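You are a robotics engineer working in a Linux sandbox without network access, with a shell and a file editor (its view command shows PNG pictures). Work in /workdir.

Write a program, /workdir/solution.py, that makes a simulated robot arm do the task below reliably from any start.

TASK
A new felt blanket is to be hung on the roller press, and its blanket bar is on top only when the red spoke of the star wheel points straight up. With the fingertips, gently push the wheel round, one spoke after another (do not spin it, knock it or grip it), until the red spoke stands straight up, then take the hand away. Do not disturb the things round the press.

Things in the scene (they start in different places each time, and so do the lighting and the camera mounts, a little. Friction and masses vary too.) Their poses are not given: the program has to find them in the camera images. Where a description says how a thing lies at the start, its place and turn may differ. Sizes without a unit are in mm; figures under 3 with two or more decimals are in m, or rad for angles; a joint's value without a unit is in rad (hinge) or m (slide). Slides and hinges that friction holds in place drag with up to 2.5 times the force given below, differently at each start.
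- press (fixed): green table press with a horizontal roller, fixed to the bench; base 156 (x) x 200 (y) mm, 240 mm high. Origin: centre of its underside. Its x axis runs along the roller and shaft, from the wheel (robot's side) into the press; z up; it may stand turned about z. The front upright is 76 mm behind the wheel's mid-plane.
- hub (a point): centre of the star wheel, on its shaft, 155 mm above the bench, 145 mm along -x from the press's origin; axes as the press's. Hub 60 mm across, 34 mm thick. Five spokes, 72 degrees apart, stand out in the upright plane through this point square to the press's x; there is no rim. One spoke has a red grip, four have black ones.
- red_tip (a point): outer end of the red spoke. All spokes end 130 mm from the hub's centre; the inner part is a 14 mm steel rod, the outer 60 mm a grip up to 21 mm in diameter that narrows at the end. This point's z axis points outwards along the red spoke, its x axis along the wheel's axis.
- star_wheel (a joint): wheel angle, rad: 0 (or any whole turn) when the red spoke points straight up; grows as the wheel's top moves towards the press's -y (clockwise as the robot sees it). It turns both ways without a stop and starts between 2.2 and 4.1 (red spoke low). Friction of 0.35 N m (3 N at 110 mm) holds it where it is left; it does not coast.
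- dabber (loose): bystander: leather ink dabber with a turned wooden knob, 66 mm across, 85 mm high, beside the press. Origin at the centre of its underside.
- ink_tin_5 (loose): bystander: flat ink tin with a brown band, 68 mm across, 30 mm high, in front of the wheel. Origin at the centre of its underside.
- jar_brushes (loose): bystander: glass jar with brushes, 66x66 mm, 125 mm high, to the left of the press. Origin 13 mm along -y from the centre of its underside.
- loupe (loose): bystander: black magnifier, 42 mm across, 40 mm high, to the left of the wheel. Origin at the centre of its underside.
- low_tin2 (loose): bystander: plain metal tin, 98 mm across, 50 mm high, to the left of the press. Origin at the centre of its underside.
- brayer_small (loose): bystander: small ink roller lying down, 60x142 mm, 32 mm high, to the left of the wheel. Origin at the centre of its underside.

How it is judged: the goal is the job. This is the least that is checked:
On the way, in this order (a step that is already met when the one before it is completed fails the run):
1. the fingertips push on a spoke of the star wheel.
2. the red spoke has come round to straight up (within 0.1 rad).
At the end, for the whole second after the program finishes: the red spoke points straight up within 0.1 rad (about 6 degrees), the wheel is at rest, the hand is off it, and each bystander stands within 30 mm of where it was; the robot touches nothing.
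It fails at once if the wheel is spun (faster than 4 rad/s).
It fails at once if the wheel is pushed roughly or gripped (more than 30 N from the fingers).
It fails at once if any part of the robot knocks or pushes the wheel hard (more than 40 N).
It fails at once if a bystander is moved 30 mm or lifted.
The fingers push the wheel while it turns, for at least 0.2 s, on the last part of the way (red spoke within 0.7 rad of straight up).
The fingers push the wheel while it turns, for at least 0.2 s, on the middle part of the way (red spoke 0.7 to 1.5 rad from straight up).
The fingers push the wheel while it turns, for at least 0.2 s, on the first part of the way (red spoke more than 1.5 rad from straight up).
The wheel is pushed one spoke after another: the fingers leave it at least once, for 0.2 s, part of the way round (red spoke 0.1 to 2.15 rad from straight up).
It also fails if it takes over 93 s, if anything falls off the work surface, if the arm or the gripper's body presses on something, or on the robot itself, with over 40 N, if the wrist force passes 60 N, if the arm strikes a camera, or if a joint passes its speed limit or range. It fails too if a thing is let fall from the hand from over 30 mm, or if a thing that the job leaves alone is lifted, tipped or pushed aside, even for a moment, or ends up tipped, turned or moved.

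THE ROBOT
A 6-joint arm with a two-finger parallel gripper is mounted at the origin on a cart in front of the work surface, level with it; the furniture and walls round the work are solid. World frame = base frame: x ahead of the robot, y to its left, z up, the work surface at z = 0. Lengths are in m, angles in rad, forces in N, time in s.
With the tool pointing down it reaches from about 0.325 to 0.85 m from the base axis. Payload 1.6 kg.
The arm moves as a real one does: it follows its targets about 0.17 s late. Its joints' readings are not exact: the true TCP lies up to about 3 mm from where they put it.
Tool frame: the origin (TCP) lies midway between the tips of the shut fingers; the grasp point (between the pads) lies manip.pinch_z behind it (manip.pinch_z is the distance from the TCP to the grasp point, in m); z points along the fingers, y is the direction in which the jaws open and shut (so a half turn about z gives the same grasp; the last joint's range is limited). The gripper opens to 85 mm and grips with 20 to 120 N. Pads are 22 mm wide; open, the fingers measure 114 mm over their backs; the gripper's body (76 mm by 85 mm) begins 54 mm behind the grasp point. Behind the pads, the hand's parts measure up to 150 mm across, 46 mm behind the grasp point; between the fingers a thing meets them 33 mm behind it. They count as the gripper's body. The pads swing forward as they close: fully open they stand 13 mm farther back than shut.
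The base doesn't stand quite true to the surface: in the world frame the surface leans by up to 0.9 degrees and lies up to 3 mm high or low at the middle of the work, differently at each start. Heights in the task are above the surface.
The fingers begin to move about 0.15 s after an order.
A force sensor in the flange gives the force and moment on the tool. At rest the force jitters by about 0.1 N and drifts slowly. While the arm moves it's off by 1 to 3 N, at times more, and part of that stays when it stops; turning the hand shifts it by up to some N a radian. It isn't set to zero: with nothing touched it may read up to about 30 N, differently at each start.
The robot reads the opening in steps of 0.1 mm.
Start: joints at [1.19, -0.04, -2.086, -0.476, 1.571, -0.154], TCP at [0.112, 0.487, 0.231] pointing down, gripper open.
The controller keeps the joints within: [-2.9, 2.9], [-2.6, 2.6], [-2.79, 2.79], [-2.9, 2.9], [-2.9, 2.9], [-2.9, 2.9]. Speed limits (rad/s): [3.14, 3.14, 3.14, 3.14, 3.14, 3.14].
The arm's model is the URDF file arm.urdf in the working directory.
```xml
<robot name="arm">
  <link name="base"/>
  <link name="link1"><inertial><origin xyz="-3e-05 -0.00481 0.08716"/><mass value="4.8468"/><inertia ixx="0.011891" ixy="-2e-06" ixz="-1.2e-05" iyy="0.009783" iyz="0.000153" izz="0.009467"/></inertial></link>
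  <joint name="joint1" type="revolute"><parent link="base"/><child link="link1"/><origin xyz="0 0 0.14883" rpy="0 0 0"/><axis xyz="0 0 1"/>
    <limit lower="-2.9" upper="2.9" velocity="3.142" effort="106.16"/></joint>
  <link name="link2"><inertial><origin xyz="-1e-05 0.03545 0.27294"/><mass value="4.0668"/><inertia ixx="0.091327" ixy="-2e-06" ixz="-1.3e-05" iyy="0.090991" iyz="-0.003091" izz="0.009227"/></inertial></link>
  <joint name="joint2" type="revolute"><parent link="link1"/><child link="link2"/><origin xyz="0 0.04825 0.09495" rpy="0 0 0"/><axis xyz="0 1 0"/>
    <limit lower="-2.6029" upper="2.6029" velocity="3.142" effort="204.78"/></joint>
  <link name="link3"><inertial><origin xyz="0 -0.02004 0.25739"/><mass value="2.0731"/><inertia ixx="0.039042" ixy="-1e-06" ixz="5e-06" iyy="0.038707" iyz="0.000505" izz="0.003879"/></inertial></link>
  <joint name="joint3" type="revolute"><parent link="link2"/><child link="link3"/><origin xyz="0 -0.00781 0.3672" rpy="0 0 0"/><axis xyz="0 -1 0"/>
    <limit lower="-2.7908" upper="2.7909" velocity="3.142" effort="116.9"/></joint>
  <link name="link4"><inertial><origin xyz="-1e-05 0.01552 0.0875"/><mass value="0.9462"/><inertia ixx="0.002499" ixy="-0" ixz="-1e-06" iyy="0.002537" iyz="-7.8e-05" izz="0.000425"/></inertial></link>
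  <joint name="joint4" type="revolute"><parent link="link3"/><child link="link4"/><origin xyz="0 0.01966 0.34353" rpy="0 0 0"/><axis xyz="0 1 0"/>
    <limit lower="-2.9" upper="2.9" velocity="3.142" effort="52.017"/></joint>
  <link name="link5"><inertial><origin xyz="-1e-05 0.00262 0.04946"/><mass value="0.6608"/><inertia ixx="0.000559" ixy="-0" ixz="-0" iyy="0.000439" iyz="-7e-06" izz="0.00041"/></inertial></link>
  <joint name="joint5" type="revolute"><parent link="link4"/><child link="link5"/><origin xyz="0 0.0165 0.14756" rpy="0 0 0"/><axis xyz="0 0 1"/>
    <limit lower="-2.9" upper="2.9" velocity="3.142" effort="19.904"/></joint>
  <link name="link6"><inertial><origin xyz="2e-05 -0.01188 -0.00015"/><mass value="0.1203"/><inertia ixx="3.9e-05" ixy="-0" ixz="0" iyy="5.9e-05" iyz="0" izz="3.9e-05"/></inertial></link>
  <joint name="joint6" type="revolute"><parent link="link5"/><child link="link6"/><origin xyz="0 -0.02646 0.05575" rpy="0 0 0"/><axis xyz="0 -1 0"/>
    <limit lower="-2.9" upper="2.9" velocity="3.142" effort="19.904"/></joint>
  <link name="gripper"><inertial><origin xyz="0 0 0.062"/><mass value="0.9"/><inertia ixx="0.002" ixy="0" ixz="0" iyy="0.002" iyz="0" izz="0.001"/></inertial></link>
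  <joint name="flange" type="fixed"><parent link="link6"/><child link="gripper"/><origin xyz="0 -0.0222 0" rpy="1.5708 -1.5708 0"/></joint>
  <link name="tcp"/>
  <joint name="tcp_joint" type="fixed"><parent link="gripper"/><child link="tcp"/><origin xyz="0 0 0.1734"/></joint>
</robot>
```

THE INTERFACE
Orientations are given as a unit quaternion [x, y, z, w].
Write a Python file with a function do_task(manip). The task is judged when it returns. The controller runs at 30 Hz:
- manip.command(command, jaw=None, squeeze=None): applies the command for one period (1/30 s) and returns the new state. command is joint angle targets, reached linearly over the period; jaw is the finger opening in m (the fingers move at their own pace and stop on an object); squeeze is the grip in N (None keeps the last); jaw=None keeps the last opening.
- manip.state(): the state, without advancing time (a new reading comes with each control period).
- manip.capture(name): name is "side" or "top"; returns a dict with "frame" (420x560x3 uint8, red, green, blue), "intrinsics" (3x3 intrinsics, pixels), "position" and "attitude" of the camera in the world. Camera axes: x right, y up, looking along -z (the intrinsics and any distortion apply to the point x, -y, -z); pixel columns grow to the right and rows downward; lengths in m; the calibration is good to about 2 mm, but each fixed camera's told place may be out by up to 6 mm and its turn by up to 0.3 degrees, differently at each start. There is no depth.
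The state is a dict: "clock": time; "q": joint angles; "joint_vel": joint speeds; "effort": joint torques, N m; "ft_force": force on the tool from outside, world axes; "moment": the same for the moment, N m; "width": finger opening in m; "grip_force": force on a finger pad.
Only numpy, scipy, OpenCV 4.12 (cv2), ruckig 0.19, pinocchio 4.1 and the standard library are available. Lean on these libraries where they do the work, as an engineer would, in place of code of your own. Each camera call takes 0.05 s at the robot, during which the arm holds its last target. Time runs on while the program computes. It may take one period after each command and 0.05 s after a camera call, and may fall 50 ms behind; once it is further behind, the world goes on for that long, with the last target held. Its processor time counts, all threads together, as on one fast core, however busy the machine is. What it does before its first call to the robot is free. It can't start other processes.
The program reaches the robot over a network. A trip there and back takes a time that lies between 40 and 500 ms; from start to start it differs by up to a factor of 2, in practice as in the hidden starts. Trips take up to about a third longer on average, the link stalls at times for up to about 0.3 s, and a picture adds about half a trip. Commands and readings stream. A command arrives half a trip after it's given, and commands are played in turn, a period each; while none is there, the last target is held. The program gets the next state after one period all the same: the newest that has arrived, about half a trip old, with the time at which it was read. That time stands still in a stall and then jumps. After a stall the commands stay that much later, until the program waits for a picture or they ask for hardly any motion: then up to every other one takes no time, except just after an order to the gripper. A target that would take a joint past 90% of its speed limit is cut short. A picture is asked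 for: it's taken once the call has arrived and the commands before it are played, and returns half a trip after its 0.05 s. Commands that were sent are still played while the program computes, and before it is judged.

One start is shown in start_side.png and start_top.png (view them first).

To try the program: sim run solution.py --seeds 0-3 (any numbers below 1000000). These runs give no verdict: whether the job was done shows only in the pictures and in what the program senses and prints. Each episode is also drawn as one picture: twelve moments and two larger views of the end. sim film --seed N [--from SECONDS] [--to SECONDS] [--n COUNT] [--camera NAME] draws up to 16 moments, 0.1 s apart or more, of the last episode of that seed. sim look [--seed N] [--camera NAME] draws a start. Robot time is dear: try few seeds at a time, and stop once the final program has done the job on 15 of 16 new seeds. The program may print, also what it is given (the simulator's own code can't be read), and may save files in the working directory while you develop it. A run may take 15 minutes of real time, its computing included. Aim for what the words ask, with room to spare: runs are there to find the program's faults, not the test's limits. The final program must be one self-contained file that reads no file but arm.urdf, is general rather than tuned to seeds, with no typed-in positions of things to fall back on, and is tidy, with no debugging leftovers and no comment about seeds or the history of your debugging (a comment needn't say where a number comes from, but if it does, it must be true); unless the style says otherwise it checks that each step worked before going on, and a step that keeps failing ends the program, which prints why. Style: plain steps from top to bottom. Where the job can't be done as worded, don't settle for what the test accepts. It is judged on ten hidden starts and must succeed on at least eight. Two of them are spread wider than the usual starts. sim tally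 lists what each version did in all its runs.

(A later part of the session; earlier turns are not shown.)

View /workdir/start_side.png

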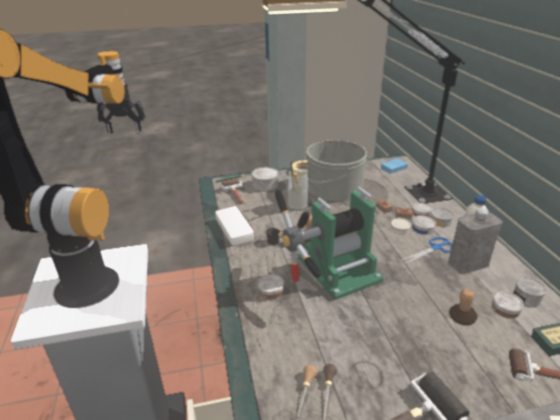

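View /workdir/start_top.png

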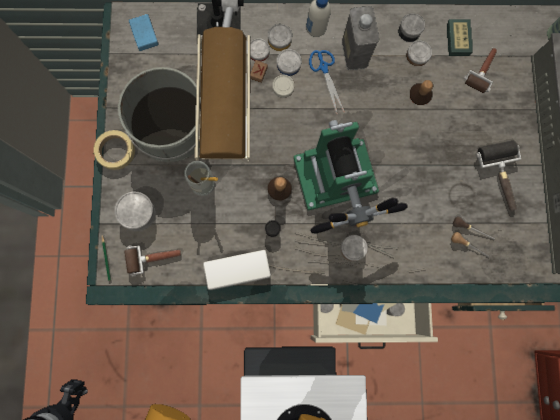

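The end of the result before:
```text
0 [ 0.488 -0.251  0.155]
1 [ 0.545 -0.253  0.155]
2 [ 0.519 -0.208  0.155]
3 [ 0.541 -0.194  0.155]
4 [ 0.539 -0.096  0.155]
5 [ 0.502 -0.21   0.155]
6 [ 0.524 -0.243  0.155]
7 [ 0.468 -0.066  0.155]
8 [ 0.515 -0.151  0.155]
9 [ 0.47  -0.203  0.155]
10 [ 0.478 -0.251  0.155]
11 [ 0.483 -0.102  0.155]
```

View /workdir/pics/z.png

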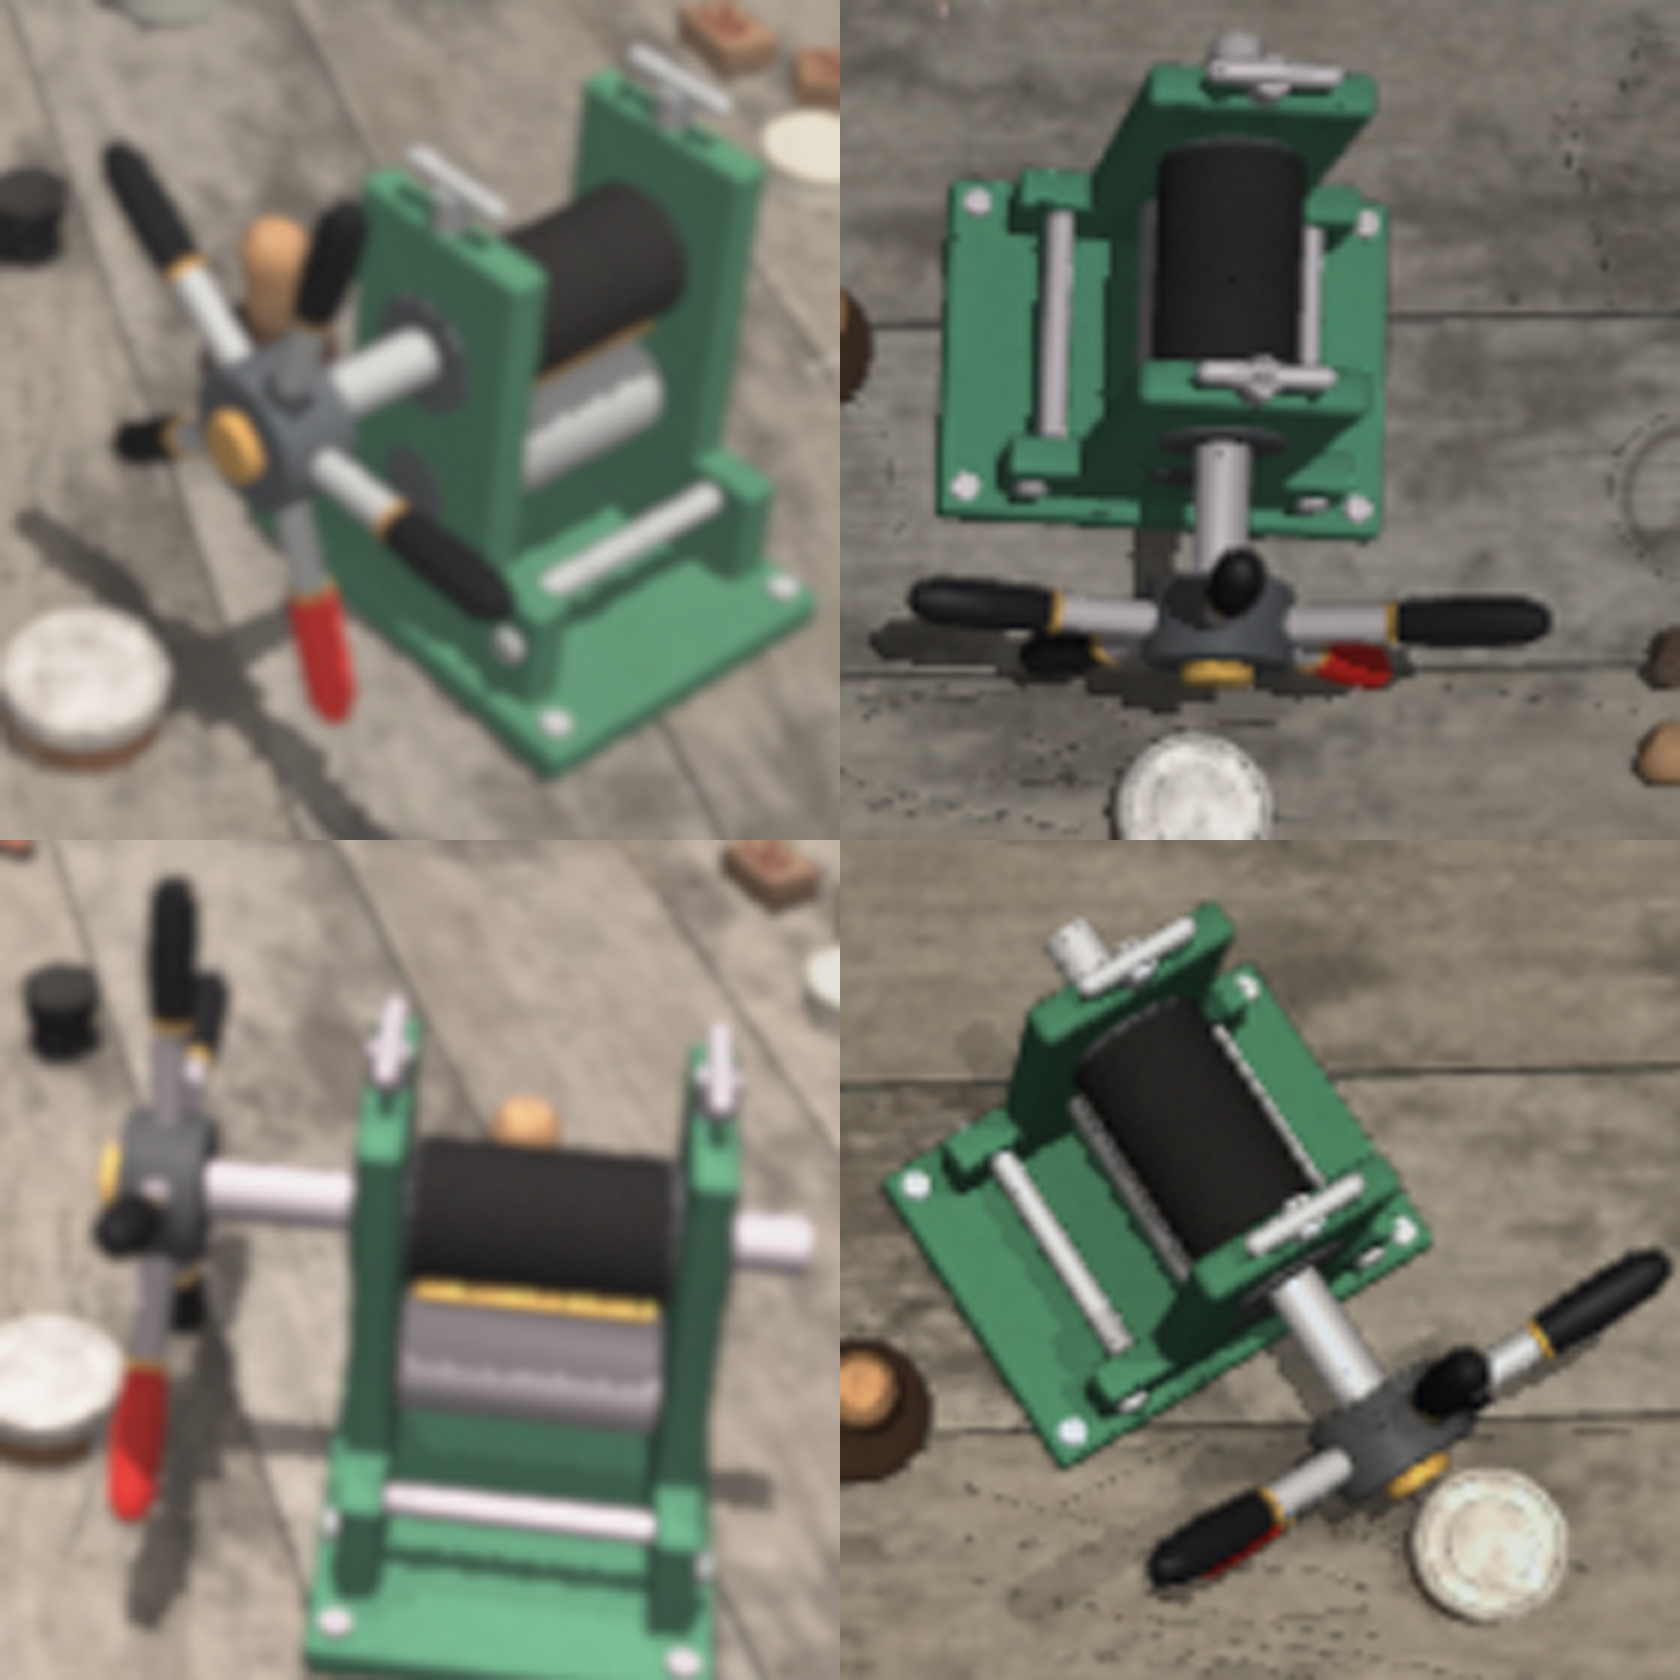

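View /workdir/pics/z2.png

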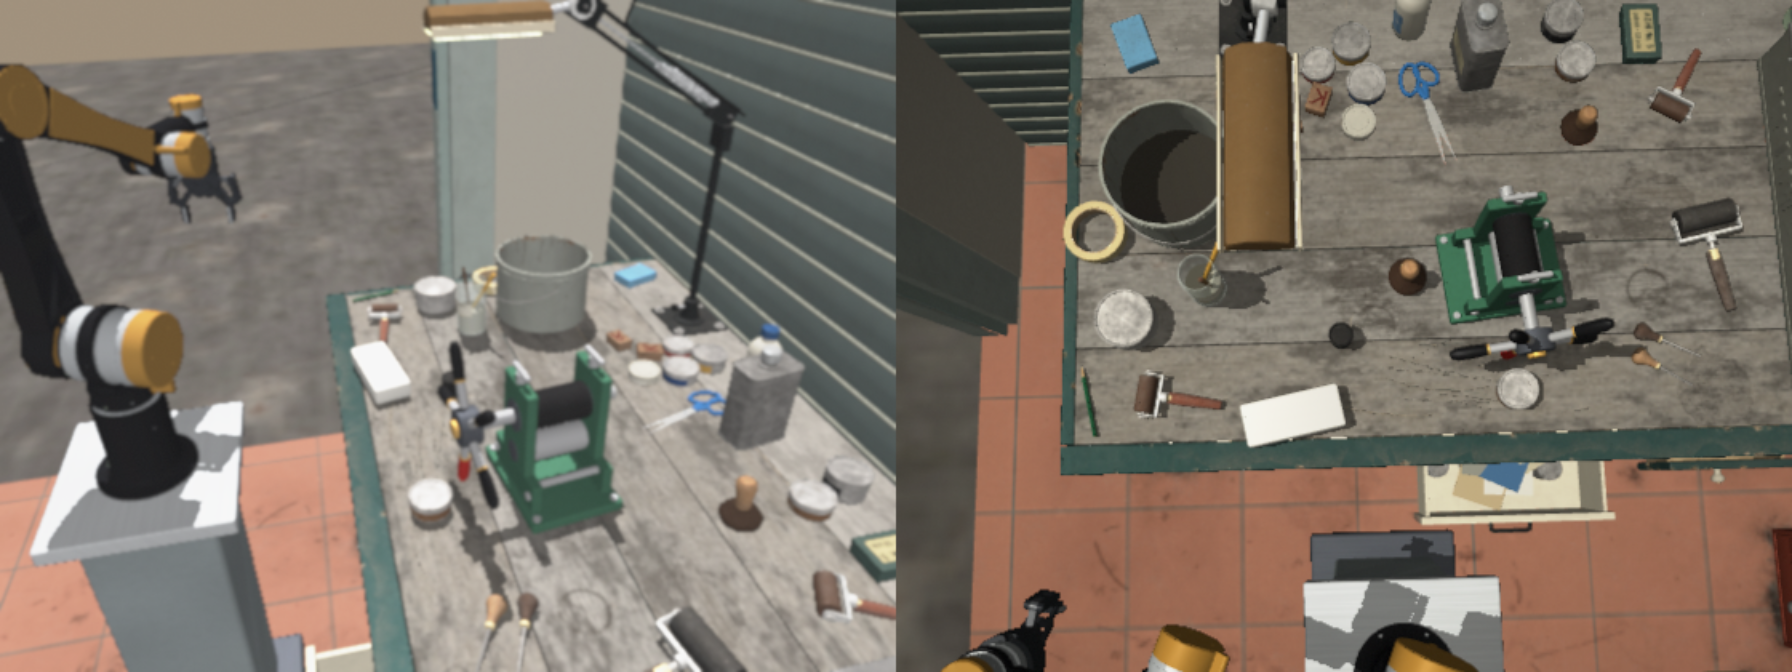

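```bash
cd /workdir; cat > vis.py <<'E'
import itertools
import cv2
import numpy as np
from scipy.optimize import least_squares
from scipy.spatial.transform import Rotation

cv2.setNumThreads(1)
HUB_HEIGHT = 0.155
PITCH = 2 * np.pi / 5
GREEN, BLACK, RED, BRASS, PLAIN = np.vstack([np.eye(4), np.zeros(4)])

def wrap(a): return (a + np.pi) % (2 * np.pi) - np.pi

def turn(axis, angle):
    return Rotation.from_euler(axis, angle).as_matrix()

def box(xs, ys, zs):
    return np.array(list(itertools.product(xs, ys, zs)))

def lathe(axis, profile):
    a = np.linspace(0, 2 * np.pi, 16, endpoint=False)
    rings = [np.c_[np.full(a.size, at), r * np.cos(a), r * np.sin(a)] for at, r in profile]
    return np.roll(np.vstack(rings), "xyz".index(axis), axis=1)

D = dict(base=-0.143, ut=0.096, uy=0.048, top=0.080, fy=0.075, fz=-0.10, rr=0.033, lr=0.032, lz=-0.068,
         g0=0.072, r0=0.009, r1=0.0105, g1=0.115, r2=0.005, cap=-0.023, cr=0.015)
def build(D):
    global BASE, PRESS, ROD, GRIP
    BASE = box((0.067, 0.223), (-0.1, 0.1), (-HUB_HEIGHT, D['base']))
    PRESS = []
    for xs in ((0.076, D['ut']), (0.29 - D['ut'], 0.214)):
        PRESS.append((box(xs, (-D['uy'], D['uy']), (D['base'], D['top'])), GREEN))
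        PRESS.append((box(xs, (-D['fy'], D['fy']), (D['base'], D['fz'])), GREEN))
    PRESS += [(lathe("x", [(D['ut'], D['rr']), (0.29 - D['ut'], D['rr'])]), BLACK),
              (lathe("x", [(D['ut'], D['lr']), (0.29 - D['ut'], D['lr'])]) + (0, 0, D['lz']), PLAIN),
              (lathe("x", [(0.017, 0.011), (0.076, 0.011)]), PLAIN),
              (lathe("x", [(-0.017, 0.03), (0.017, 0.03)]), 0.3 * BLACK),
              (lathe("x", [(D['cap'], D['cr']), (-0.017, D['cr'])]), BRASS)]
    ROD = lathe("z", [(0.03, 0.007), (0.07, 0.007)])
    GRIP = lathe("z", [(D['g0'], D['r0']), (D['g1'], D['r1']), (0.125, 0.008), (0.13, D['r2'])])
build(D)

def solids(angle):
    parts = list(PRESS)
    for k in range(5):
        spoke = turn("x", angle + k * PITCH).T
        parts += [(ROD @ spoke, PLAIN), (GRIP @ spoke, BLACK if k else RED)]
    return parts

def colour_maps(frame):
    r, g, b = cv2.split(frame.astype(np.float32))
    value = np.maximum(np.maximum(r, g), b)
    ramp = lambda x, lo, hi: np.clip((x - lo) / (hi - lo), 0, 1)
    green = ramp((g - r) / (g + 10), 0.08, 0.25) * ramp((g - b) / (g + 10), 0.03, 0.10)
    red = ramp((r - np.maximum(g, b)) / (r + 10), 0.15, 0.55)
    brass = ramp((g - b) / (g + 10), 0.2, 0.4) * ramp(r - g, 5, 20)* ramp(value, 70, 110)
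    bench = np.median(value)
    black = ramp(value / bench, 0.75, 0.35) * (1 - green) * (1 - red)
    return np.dstack([green, black, red, brass])

class View:
    SUB = 3
    def __init__(self, shot):
        self.frame = shot["frame"]
        self.K = shot["intrinsics"]
        self.eye = shot["position"]
        self.axes = Rotation.from_quat(shot["attitude"]).as_matrix() * (1, -1, -1)
        self.maps = colour_maps(shot["frame"])
    def pixels(self, points):
        p = (points - self.eye) @ self.axes @ self.K.T
        return p[..., :2] / p[..., 2:]
    def on_level(self, pixel, z):
        ray = self.axes @ np.linalg.solve(self.K, (*pixel, 1))
        return self.eye + ray * (z - self.eye[2]) / ray[2]
    def window(self, points, margin):
        p = self.pixels(points)
        size = self.frame.shape[1::-1]
        self.lo = np.clip(p.min(0) - margin, 0, size).astype(int)
        self.hi = np.clip(p.max(0) + margin, 0, size).astype(int)
        self.seen = self.maps[self.lo[1]:self.hi[1], self.lo[0]:self.hi[0]]
    def draw(self, xy, yaw, angle):
        hub, R = np.r_[xy, HUB_HEIGHT], turn("z", yaw).T
        parts = [(p @ R + hub, c) for p, c in solids(angle)]
        parts.sort(key=lambda s: -np.linalg.norm(s[0].mean(0) - self.eye))
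        w, h = self.hi - self.lo
        canvas = np.zeros((h * self.SUB, w * self.SUB, 4), np.uint8)
        for p, c in [(BASE @ R + hub, GREEN)] + parts:
            px = (self.pixels(p) - self.lo + 0.5) * self.SUB - 0.5
            cv2.fillConvexPoly(canvas, cv2.convexHull(np.rint(px * 16).astype(np.int32)), (255 * c).tolist(), shift=4)
        return cv2.resize(canvas, (w, h), interpolation=cv2.INTER_AREA).astype(np.float32) / 255
    def misfit(self, xy, yaw, angle, blur, weights):
        d = cv2.GaussianBlur(self.draw(xy, yaw, angle) - self.seen, (0, 0), blur)
        s = max(1, int(blur))
        return (d[::s, ::s] * np.float32(weights)).ravel()

def refine(res, start, steps, n=8):
    start, steps = np.array(start, float), np.array(steps)
    def jac(u): return np.column_stack([(res(start + (u + e) * steps) - res(start + (u - e) * steps)) / 2 for e in np.eye(len(u))])
    f = least_squares(lambda u: res(start + u * steps), np.zeros(len(start)), jac, max_nfev=n, x_scale=5.0, xtol=1e-2, ftol=1e-4)
    return start + f.x * steps, f.cost

def locate(views):
    side, top = views
    mask = cv2.morphologyEx((top.maps[..., 0] > 0.5).astype(np.uint8), cv2.MORPH_OPEN, np.ones((5, 5)))
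    mask = cv2.morphologyEx(mask, cv2.MORPH_CLOSE, np.ones((9, 9)))
    n, _, stats, cen = cv2.connectedComponentsWithStats(mask)
    c = top.on_level(cen[1 + np.argmax(stats[1:, cv2.CC_STAT_AREA])], 0.06)
    for v in views: v.window(c + box((-.2, .2), (-.2, .2), (-.06, .2)), 0)
    def press(p):
        xy = p[:2] - 0.145 * np.array([np.cos(p[2]), np.sin(p[2])])
        return np.concatenate([v.misfit(xy, p[2], np.pi, 3, (1, 0, 0, 0)) for v in views])
    yaw = min(np.radians(np.arange(-60, 61, 10)), key=lambda a: np.sum(press(np.r_[c[:2], a]) ** 2))
    p, _ = refine(press, [*c[:2], yaw], [.003, .003, .03])
    yaw = p[2]; xy = p[:2] - 0.145 * np.array([np.cos(yaw), np.sin(yaw)])
    for v in views: v.window(np.r_[xy, HUB_HEIGHT] + box((-.03, .223), (-.135, .135), (-.155, .135)) @ turn("z", yaw).T, 5)
    def whole(p, blur):
        return np.concatenate([v.misfit(p[2 + 2 * i:4 + 2 * i], p[0], p[1], blur, (.5, 1, 1.5, 1)) for i, v in enumerate(views)])
    q = np.r_[yaw, np.pi, xy, xy]
    q, _ = refine(lambda p: np.concatenate([v.misfit(p[1 + 2 * i:3 + 2 * i], p[0], np.pi, 2, (1, 0, 0, 0)) for i, v in enumerate(views)]), np.r_[yaw, xy, xy], [.02] + [.002] * 4)
    A = np.arange(2.0, 4.3, .06)
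    cs = [np.sum(whole(np.r_[q[0], a, q[1:]], 1.5) ** 2) for a in A]
    q0 = np.r_[q[0], A[np.argmin(cs)], q[1:]]
    q, cost = refine(lambda p: whole(p, 1.0), q0, [.01, .02] + [.0015] * 4)
    return q0, q, A, np.array(cs)
E
cat > t.py <<'E'
import os; os.environ['OPENBLAS_NUM_THREADS']='1'
import pickle,time,vis,numpy as np,cv2
from vis import *
np.set_printoptions(precision=4,suppress=True,linewidth=200)
T=[];Q=[]
for i in range(12):
    d=pickle.load(open(f'data/s{i}.pkl','rb')); vs=[View(d['side']),View(d['top'])]
    t=time.process_time(); q0,q,A,cs=locate(vs); Q.append(q)
    print(i,round(time.process_time()-t,1),q,(q-q0),(q[2:4]-q[4:])*1e3, (cs[abs(A-q[1])>.3].min()-cs.min()).round(1))
    row=[]
    for k,v in enumerate(vs):
        m=v.draw(q[2+2*k:4+2*k],q[0],q[1])
        col=lambda m:np.clip(200-m@(200-np.array([[60,160,40],[0,0,0],[0,0,255],[0,200,255]])),0,255).astype(np.uint8)
        for im in (col(v.seen),col(m)):
            c=np.zeros((160,160,3),np.uint8);im=im[:160,:160];c[:im.shape[0],:im.shape[1]]=im;row.append(c)
    T.append(np.hstack(row))
pickle.dump(Q,open('data/Q.pk','wb'))
cv2.imwrite('pics/fit.png',cv2.resize(np.vstack([np.hstack(T[i:i+2]) for i in range(0,12,2)]),None,fx=1.5,fy=1.5))
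E
python3 t.py
```

View /workdir/pics/fit.png

```text
0 3.1 [ 0.0011  3.7426  0.4848 -0.2481  0.4892 -0.2485] [ 0.0565  0.0026 -0.0004 -0.011   0.0014 -0.0091] [-4.4163  0.3811] 326.6
1 3.5 [ 0.4326  2.8051  0.5509 -0.2619  0.5444 -0.2488] [-0.035  -0.0349 -0.0023  0.0049 -0.0015  0.0071] [  6.5062 -13.1163] 718.3
2 2.2 [ 0.1171  3.3452  0.5145 -0.2016  0.5169 -0.2057] [ 0.0191  0.0252  0.0017 -0.0017  0.003  -0.0041] [-2.4265  4.0654] 712.4
3 2.7 [-0.072   2.3769  0.5412 -0.1916  0.54   -0.1902] [ 0.0591  0.0769 -0.0032 -0.0126 -0.0014 -0.0064] [ 1.2013 -1.3942] 382.8
4 2.5 [-0.2755  3.3376  0.5451 -0.093   0.5384 -0.0951] [ 0.043   0.0176 -0.0028 -0.0085  0.0008 -0.0058] [6.6068 2.0835] 421.4
5 2.3 [-0.359   2.3203  0.5026 -0.2088  0.5016 -0.2082] [ 0.0106  0.0203 -0.0012 -0.0034  0.0014 -0.0006] [ 0.9501 -0.5232] 798.9
6 2.8 [ 0.3346  4.0632  0.5248 -0.2246  0.5239 -0.2359] [0.001  0.0232 0.003  0.005  0.0021 0.0004] [ 0.8908 11.3406] 613.9
7 2.5 [ 0.0097  2.7801  0.463  -0.0578  0.4674 -0.062 ] [ 0.0765 -0.0599 -0.0023 -0.0164  0.0013 -0.0099] [-4.4366  4.1483] 222.4
8 3.3 [-0.0035  2.1344  0.2165 -0.1488  0.2154 -0.1664] [-0.0049  0.0144  0.0003  0.0052  0.001   0.0031] [ 1.1031 17.6254] 58.4
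9 3.8 [ 0.352   3.5626  0.4607 -0.1988  0.4721 -0.2011] [ 0.0706  0.0026  0.0037 -0.0105  0.0058 -0.0064] [-11.4427   2.2603] 331.3
10 2.6 [-0.1475  3.1514  0.4788 -0.2379  0.4774 -0.2466] [ 0.0601  0.0114 -0.002  -0.0081  0.0017 -0.009 ] [1.3474 8.6211] 263.3
11 2.2 [ 0.093   2.4807  0.4924 -0.0927  0.4837 -0.1007] [0.0006 0.0007 0.0027 0.0051 0.0002 0.0021] [8.6604 7.996 ] 436.4
```

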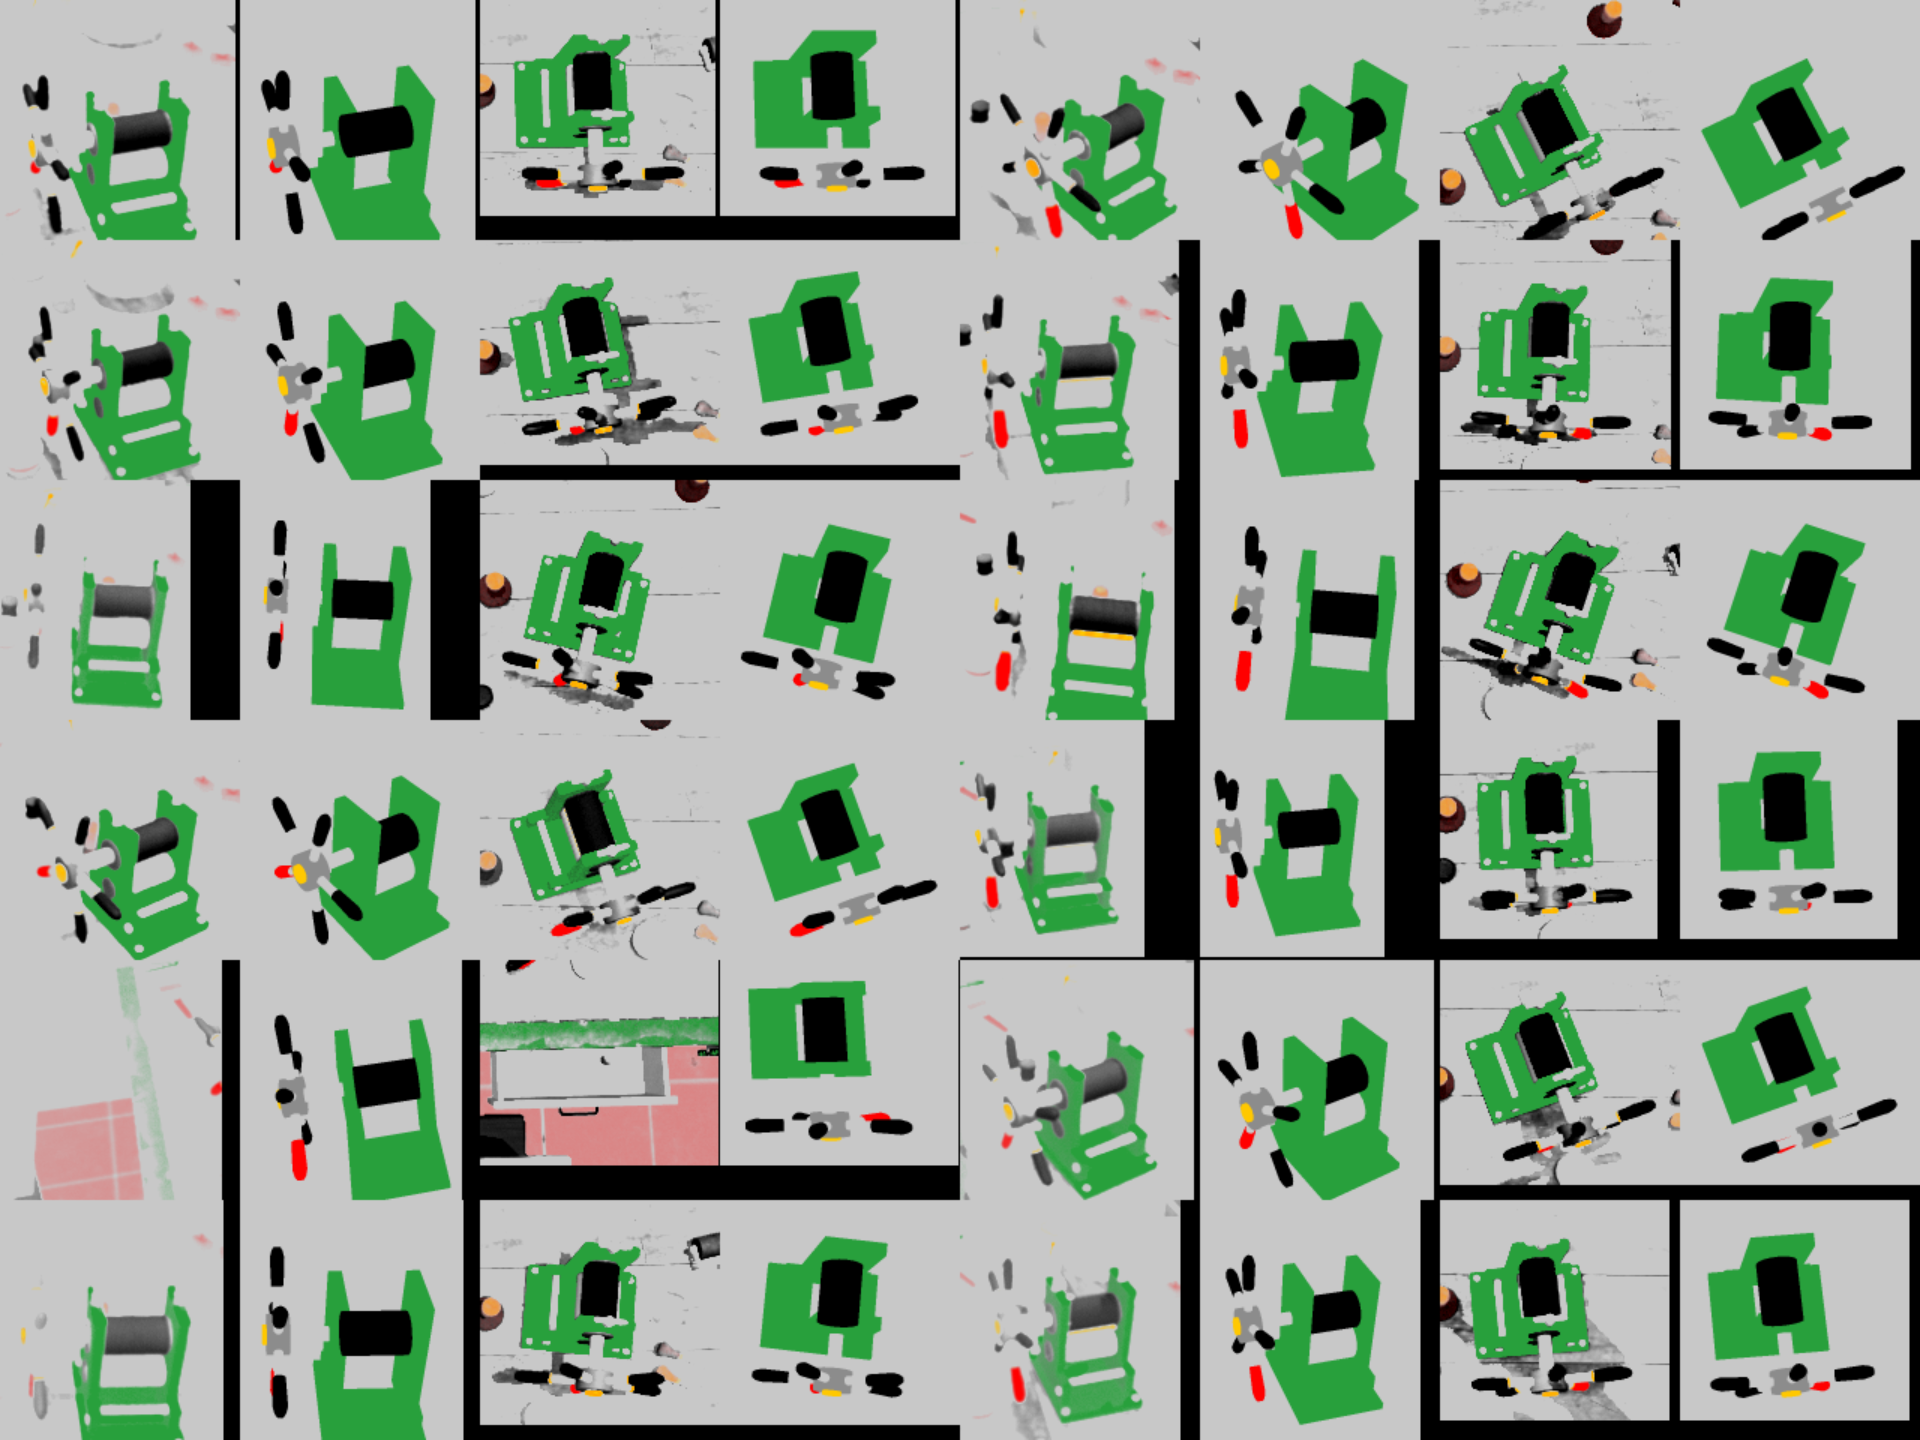

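```bash
cd /workdir; python3 - <<'E'
s=open('vis.py').read()
a=s.index('D = dict'); b=s.index('def solids')
s=s[:a]+'''D = dict(base=-0.143, ut=0.096, uy=0.048, top=0.070, fy=0.075, fz=-0.10, rr=0.033, lr=0.032, lz=-0.068,
         g0=0.072, r0=0.009, r1=0.0105, g1=0.115, r2=0.005, cap=-0.023, cr=0.015, by=0.062, bz=-0.112, br=0.006, sy=0.028, sz=0.085, sr=0.005, bx=0.078,byy=0.1,tip=0.13, bear=0.025)
def build(D):
    global BASE, PRESS, ROD, GRIP
    BASE = box((0.145-D['bx'], 0.145+D['bx']), (-D['byy'], D['byy']), (-HUB_HEIGHT, D['base']))
    PRESS = []
    for xs in ((0.076, D['ut']), (0.29 - D['ut'], 0.214)):
        PRESS.append((box(xs, (-D['uy'], D['uy']), (D['base'], D['top'])), GREEN))
        PRESS.append((box(xs, (-D['fy'], D['fy']), (D['base'], D['fz'])), GREEN))
        PRESS.append((lathe("y", [(-D['sy'], D['sr']), (D['sy'], D['sr'])]) + (np.mean(xs), 0, D['sz']), PLAIN))
    for y in (-D['by'], D['by']):
        PRESS.append((lathe("x", [(D['ut'], D['br']), (0.29 - D['ut'], D['br'])]) + (0, y, D['bz']), PLAIN))
    PRESS += [(lathe("x", [(D['ut'], D['rr']), (0.29 - D['ut'], D['rr'])]), BLACK),
              (lathe("x", [(D['ut'], D['lr']), (0.29 - D['ut'], D['lr'])]) + (0, 0, D['lz']), PLAIN),
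              (lathe("x", [(0.073, D['bear']), (0.076, D['bear'])]), 0.5*BLACK),
              (lathe("x", [(0.017, 0.011), (0.073, 0.011)]), PLAIN),
              (lathe("x", [(-0.017, 0.03), (0.017, 0.03)]), 0.3 * BLACK),
              (lathe("x", [(D['cap'], D['cr']), (-0.017, D['cr'])]), BRASS)]
    ROD = lathe("z", [(0.03, 0.007), (0.07, 0.007)])
    GRIP = lathe("z", [(D['g0'], D['r0']), (D['g1'], D['r1']), (D['tip'], D['r2'])])
build(D)

'''+s[b:]
a=s.index('def colour_maps'); b=s.index('class View')
s=s[:a]+'''def ramp(x, lo, hi): return np.clip((x - lo) / (hi - lo), 0, 1)
def colour_maps(image):
    image = image.astype(np.float32)
    r, g, b = cv2.split(image / np.median(image, axis=(0, 1)))
    value = np.maximum(np.maximum(r, g), b)
    green = ramp((g - r) / (g + 0.1), 0.08, 0.28) * ramp((g - b) / (g + 0.1), -0.02, 0.05)
    red = ramp((r - np.maximum(g, b)) / (r + 0.1), 0.15, 0.45)
    brass = ramp((g - b) / (g + 0.1), 0.12, 0.32) * ramp(r - g, 0, 0.1) * ramp(value, 0.6, 0.9)
    darkest = np.percentile(value, 1)
    black = ramp((value - darkest) / (1 - darkest), 0.6, 0.15) * (1 - green) * (1 - red)
    return np.dstack([green, black, red, brass]).astype(np.float32)

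'''+s[b:]
s=s.replace('        self.maps = colour_maps(shot["frame"])\n','').replace("self.seen = self.maps[self.lo[1]:self.hi[1], self.lo[0]:self.hi[0]]","self.seen = colour_maps(self.frame[self.lo[1]:self.hi[1], self.lo[0]:self.hi[0]])")
a=s.index('    side, top = views'); b=s.index('    for v in views: v.window(c')
s=s[:a]+'''    grid = box(np.arange(0.3, 1.0, 0.01), np.arange(-0.6, 0.6, 0.01), [0.07])
    score = 1
    for v in views:
        g = cv2.GaussianBlur(colour_maps(v.frame)[..., 0], (0, 0), 18)
        px = v.pixels(grid).astype(np.float32)
        score = score * cv2.remap(g, px[:, :1], px[:, 1:], cv2.INTER_LINEAR)
    c = grid[np.argmax(score)]
'''+s[b:]
open('vis.py','w').write(s)
E
python3 t.py
cat > dims.py <<'E'
import os; os.environ['OPENBLAS_NUM_THREADS']='1'
import pickle,vis,numpy as np
from vis import *
Q=pickle.load(open('data/Q.pk','rb')); V=[]
for i,q in enumerate(Q):
    d=pickle.load(open(f'data/s{i}.pkl','rb')); vs=[View(d['side']),View(d['top'])]
    for v in vs: v.window(np.r_[q[4:], HUB_HEIGHT] + box((-.03, .223), (-.135, .135), (-.155, .135)) @ turn("z", q[0]).T, 5)
    V.append(vs)
whole=lambda vs,p:np.concatenate([v.misfit(p[2+2*i:4+2*i],p[0],p[1],1.0,(.7,1,1,1)) for i,v in enumerate(vs)])
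K=list(D)
for it in range(3):
    def res(x):
        build(dict(zip(K,x))); return np.concatenate([whole(vs,q)[::3] for vs,q in zip(V,Q)])
    x,c=refine(res,[D[k] for k in K],[.001]*len(K),5); D.update(zip(K,x)); build(D)
    Q=[refine(lambda p:whole(vs,p),q,[.01,.02]+[.0015]*4)[0] for vs,q in zip(V,Q)]
    print(c,{k:round(float(v),4) for k,v in D.items()})
E
python3 dims.py
```

```text
0 4.0 [ 0.0022  3.7441  0.4847 -0.2478  0.4889 -0.2493] [ 0.0572 -0.0559 -0.002  -0.0159 -0.0005 -0.0081] [-4.18   1.458] 329.3
1 3.3 [ 0.4274  2.801   0.551  -0.2616  0.5454 -0.25  ] [-0.0483 -0.039  -0.0032  0.003  -0.0045  0.0084] [  5.6057 -11.5765] 740.6
2 2.6 [ 0.1459  3.3799  0.5142 -0.2001  0.5176 -0.2092] [-0.0001 -0.0001 -0.     -0.     -0.      0.    ] [-3.4016  9.0791] 766.8
3 3.2 [ 0.0695  2.66    0.5419 -0.2046  0.5419 -0.2131] [-0.0001  0.     -0.     -0.     -0.      0.    ] [-0.0035  8.5008] 56.1
4 4.2 [-0.2739  3.3388  0.5445 -0.0953  0.5379 -0.0953] [ 0.0463  0.0188 -0.0042 -0.0112 -0.0011 -0.0043] [6.6272 0.034 ] 482.1
5 6.4 [ 0.4311  3.7353  0.4904 -0.3394  0.5074 -0.3372] [-0.021  -0.0047  0.0012  0.0065  0.0013  0.0066] [-17.0414  -2.2713] 94.1
6 4.7 [ 0.3332  4.0627  0.5251 -0.2236  0.5241 -0.2367] [-0.0133  0.0227 -0.0002  0.0002 -0.001   0.0029] [ 1.0156 13.1194] 681.1
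7 4.1 [ 0.0083  2.7862  0.4636 -0.0576  0.4667 -0.062 ] [ 0.1187 -0.1138 -0.0049 -0.0285 -0.0007 -0.0161] [-3.156   4.4449] 167.7
8 2.7 [ 0.5239  3.8409  0.5176 -0.1515  0.5162 -0.1469] [-0.0372 -0.0191 -0.0019  0.001  -0.0041  0.0063] [ 1.4124 -4.587 ] 468.1
9 3.5 [ 0.075   3.9156  0.456  -0.1561  0.4611 -0.1621] [ 0.0195 -0.0044 -0.0011 -0.0085  0.0023 -0.0012] [-5.1034  5.9456] 94.2
10 4.9 [ 0.2302  3.7384  0.4709 -0.303   0.4789 -0.3071] [-0.0334 -0.0016 -0.0021  0.0035 -0.0018  0.0075] [-8.0131  4.1035] 157.0
11 3.6 [ 0.6804  3.546   0.5237 -0.1897  0.5205 -0.1855] [-0.032  -0.014  -0.0015  0.0057 -0.004   0.0078] [ 3.2855 -4.2419] 90.4
4902.283 {'base': -0.1368, 'ut': 0.0956, 'uy': 0.0387, 'top': 0.064, 'fy': 0.0665, 'fz': -0.0979, 'rr': 0.029, 'lr': 0.029, 'lz': -0.0653, 'g0': 0.075, 'r0': 0.0072, 'r1': 0.0065, 'g1': 0.1186, 'r2': 0.0, 'cap': -0.0203, 'cr': 0.0097, 'by': 0.0558, 'bz': -0.1053, 'br': 0.0054, 'sy': 0.0292, 'sz': 0.0733, 'sr': 0.0067, 'bx': 0.074, 'byy': 0.0973, 'tip': 0.1296, 'bear': 0.0294}
4680.337 {'base': -0.1346, 'ut': 0.096, 'uy': 0.0367, 'top': 0.0624, 'fy': 0.0645, 'fz': -0.0969, 'rr': 0.0286, 'lr': 0.0282, 'lz': -0.065, 'g0': 0.0755, 'r0': 0.0072, 'r1': 0.0062, 'g1': 0.1181, 'r2': 0.0015, 'cap': -0.0205, 'cr': 0.0089, 'by': 0.0552, 'bz': -0.1007, 'br': 0.0065, 'sy': 0.0294, 'sz': 0.0698, 'sr': 0.0067, 'bx': 0.0736, 'byy': 0.0966, 'tip': 0.1282, 'bear': 0.0296}
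4529.572 {'base': -0.1343, 'ut': 0.0958, 'uy': 0.0365, 'top': 0.0626, 'fy': 0.0644, 'fz': -0.0969, 'rr': 0.0285, 'lr': 0.0278, 'lz': -0.065, 'g0': 0.0754, 'r0': 0.0073, 'r1': 0.0064, 'g1': 0.118, 'r2': 0.0013, 'cap': -0.0205, 'cr': 0.0089, 'by': 0.0548, 'bz': -0.1002, 'br': 0.0067, 'sy': 0.0295, 'sz': 0.0696, 'sr': 0.0068, 'bx': 0.0736, 'byy': 0.0964, 'tip': 0.1281, 'bear': 0.0295}
```

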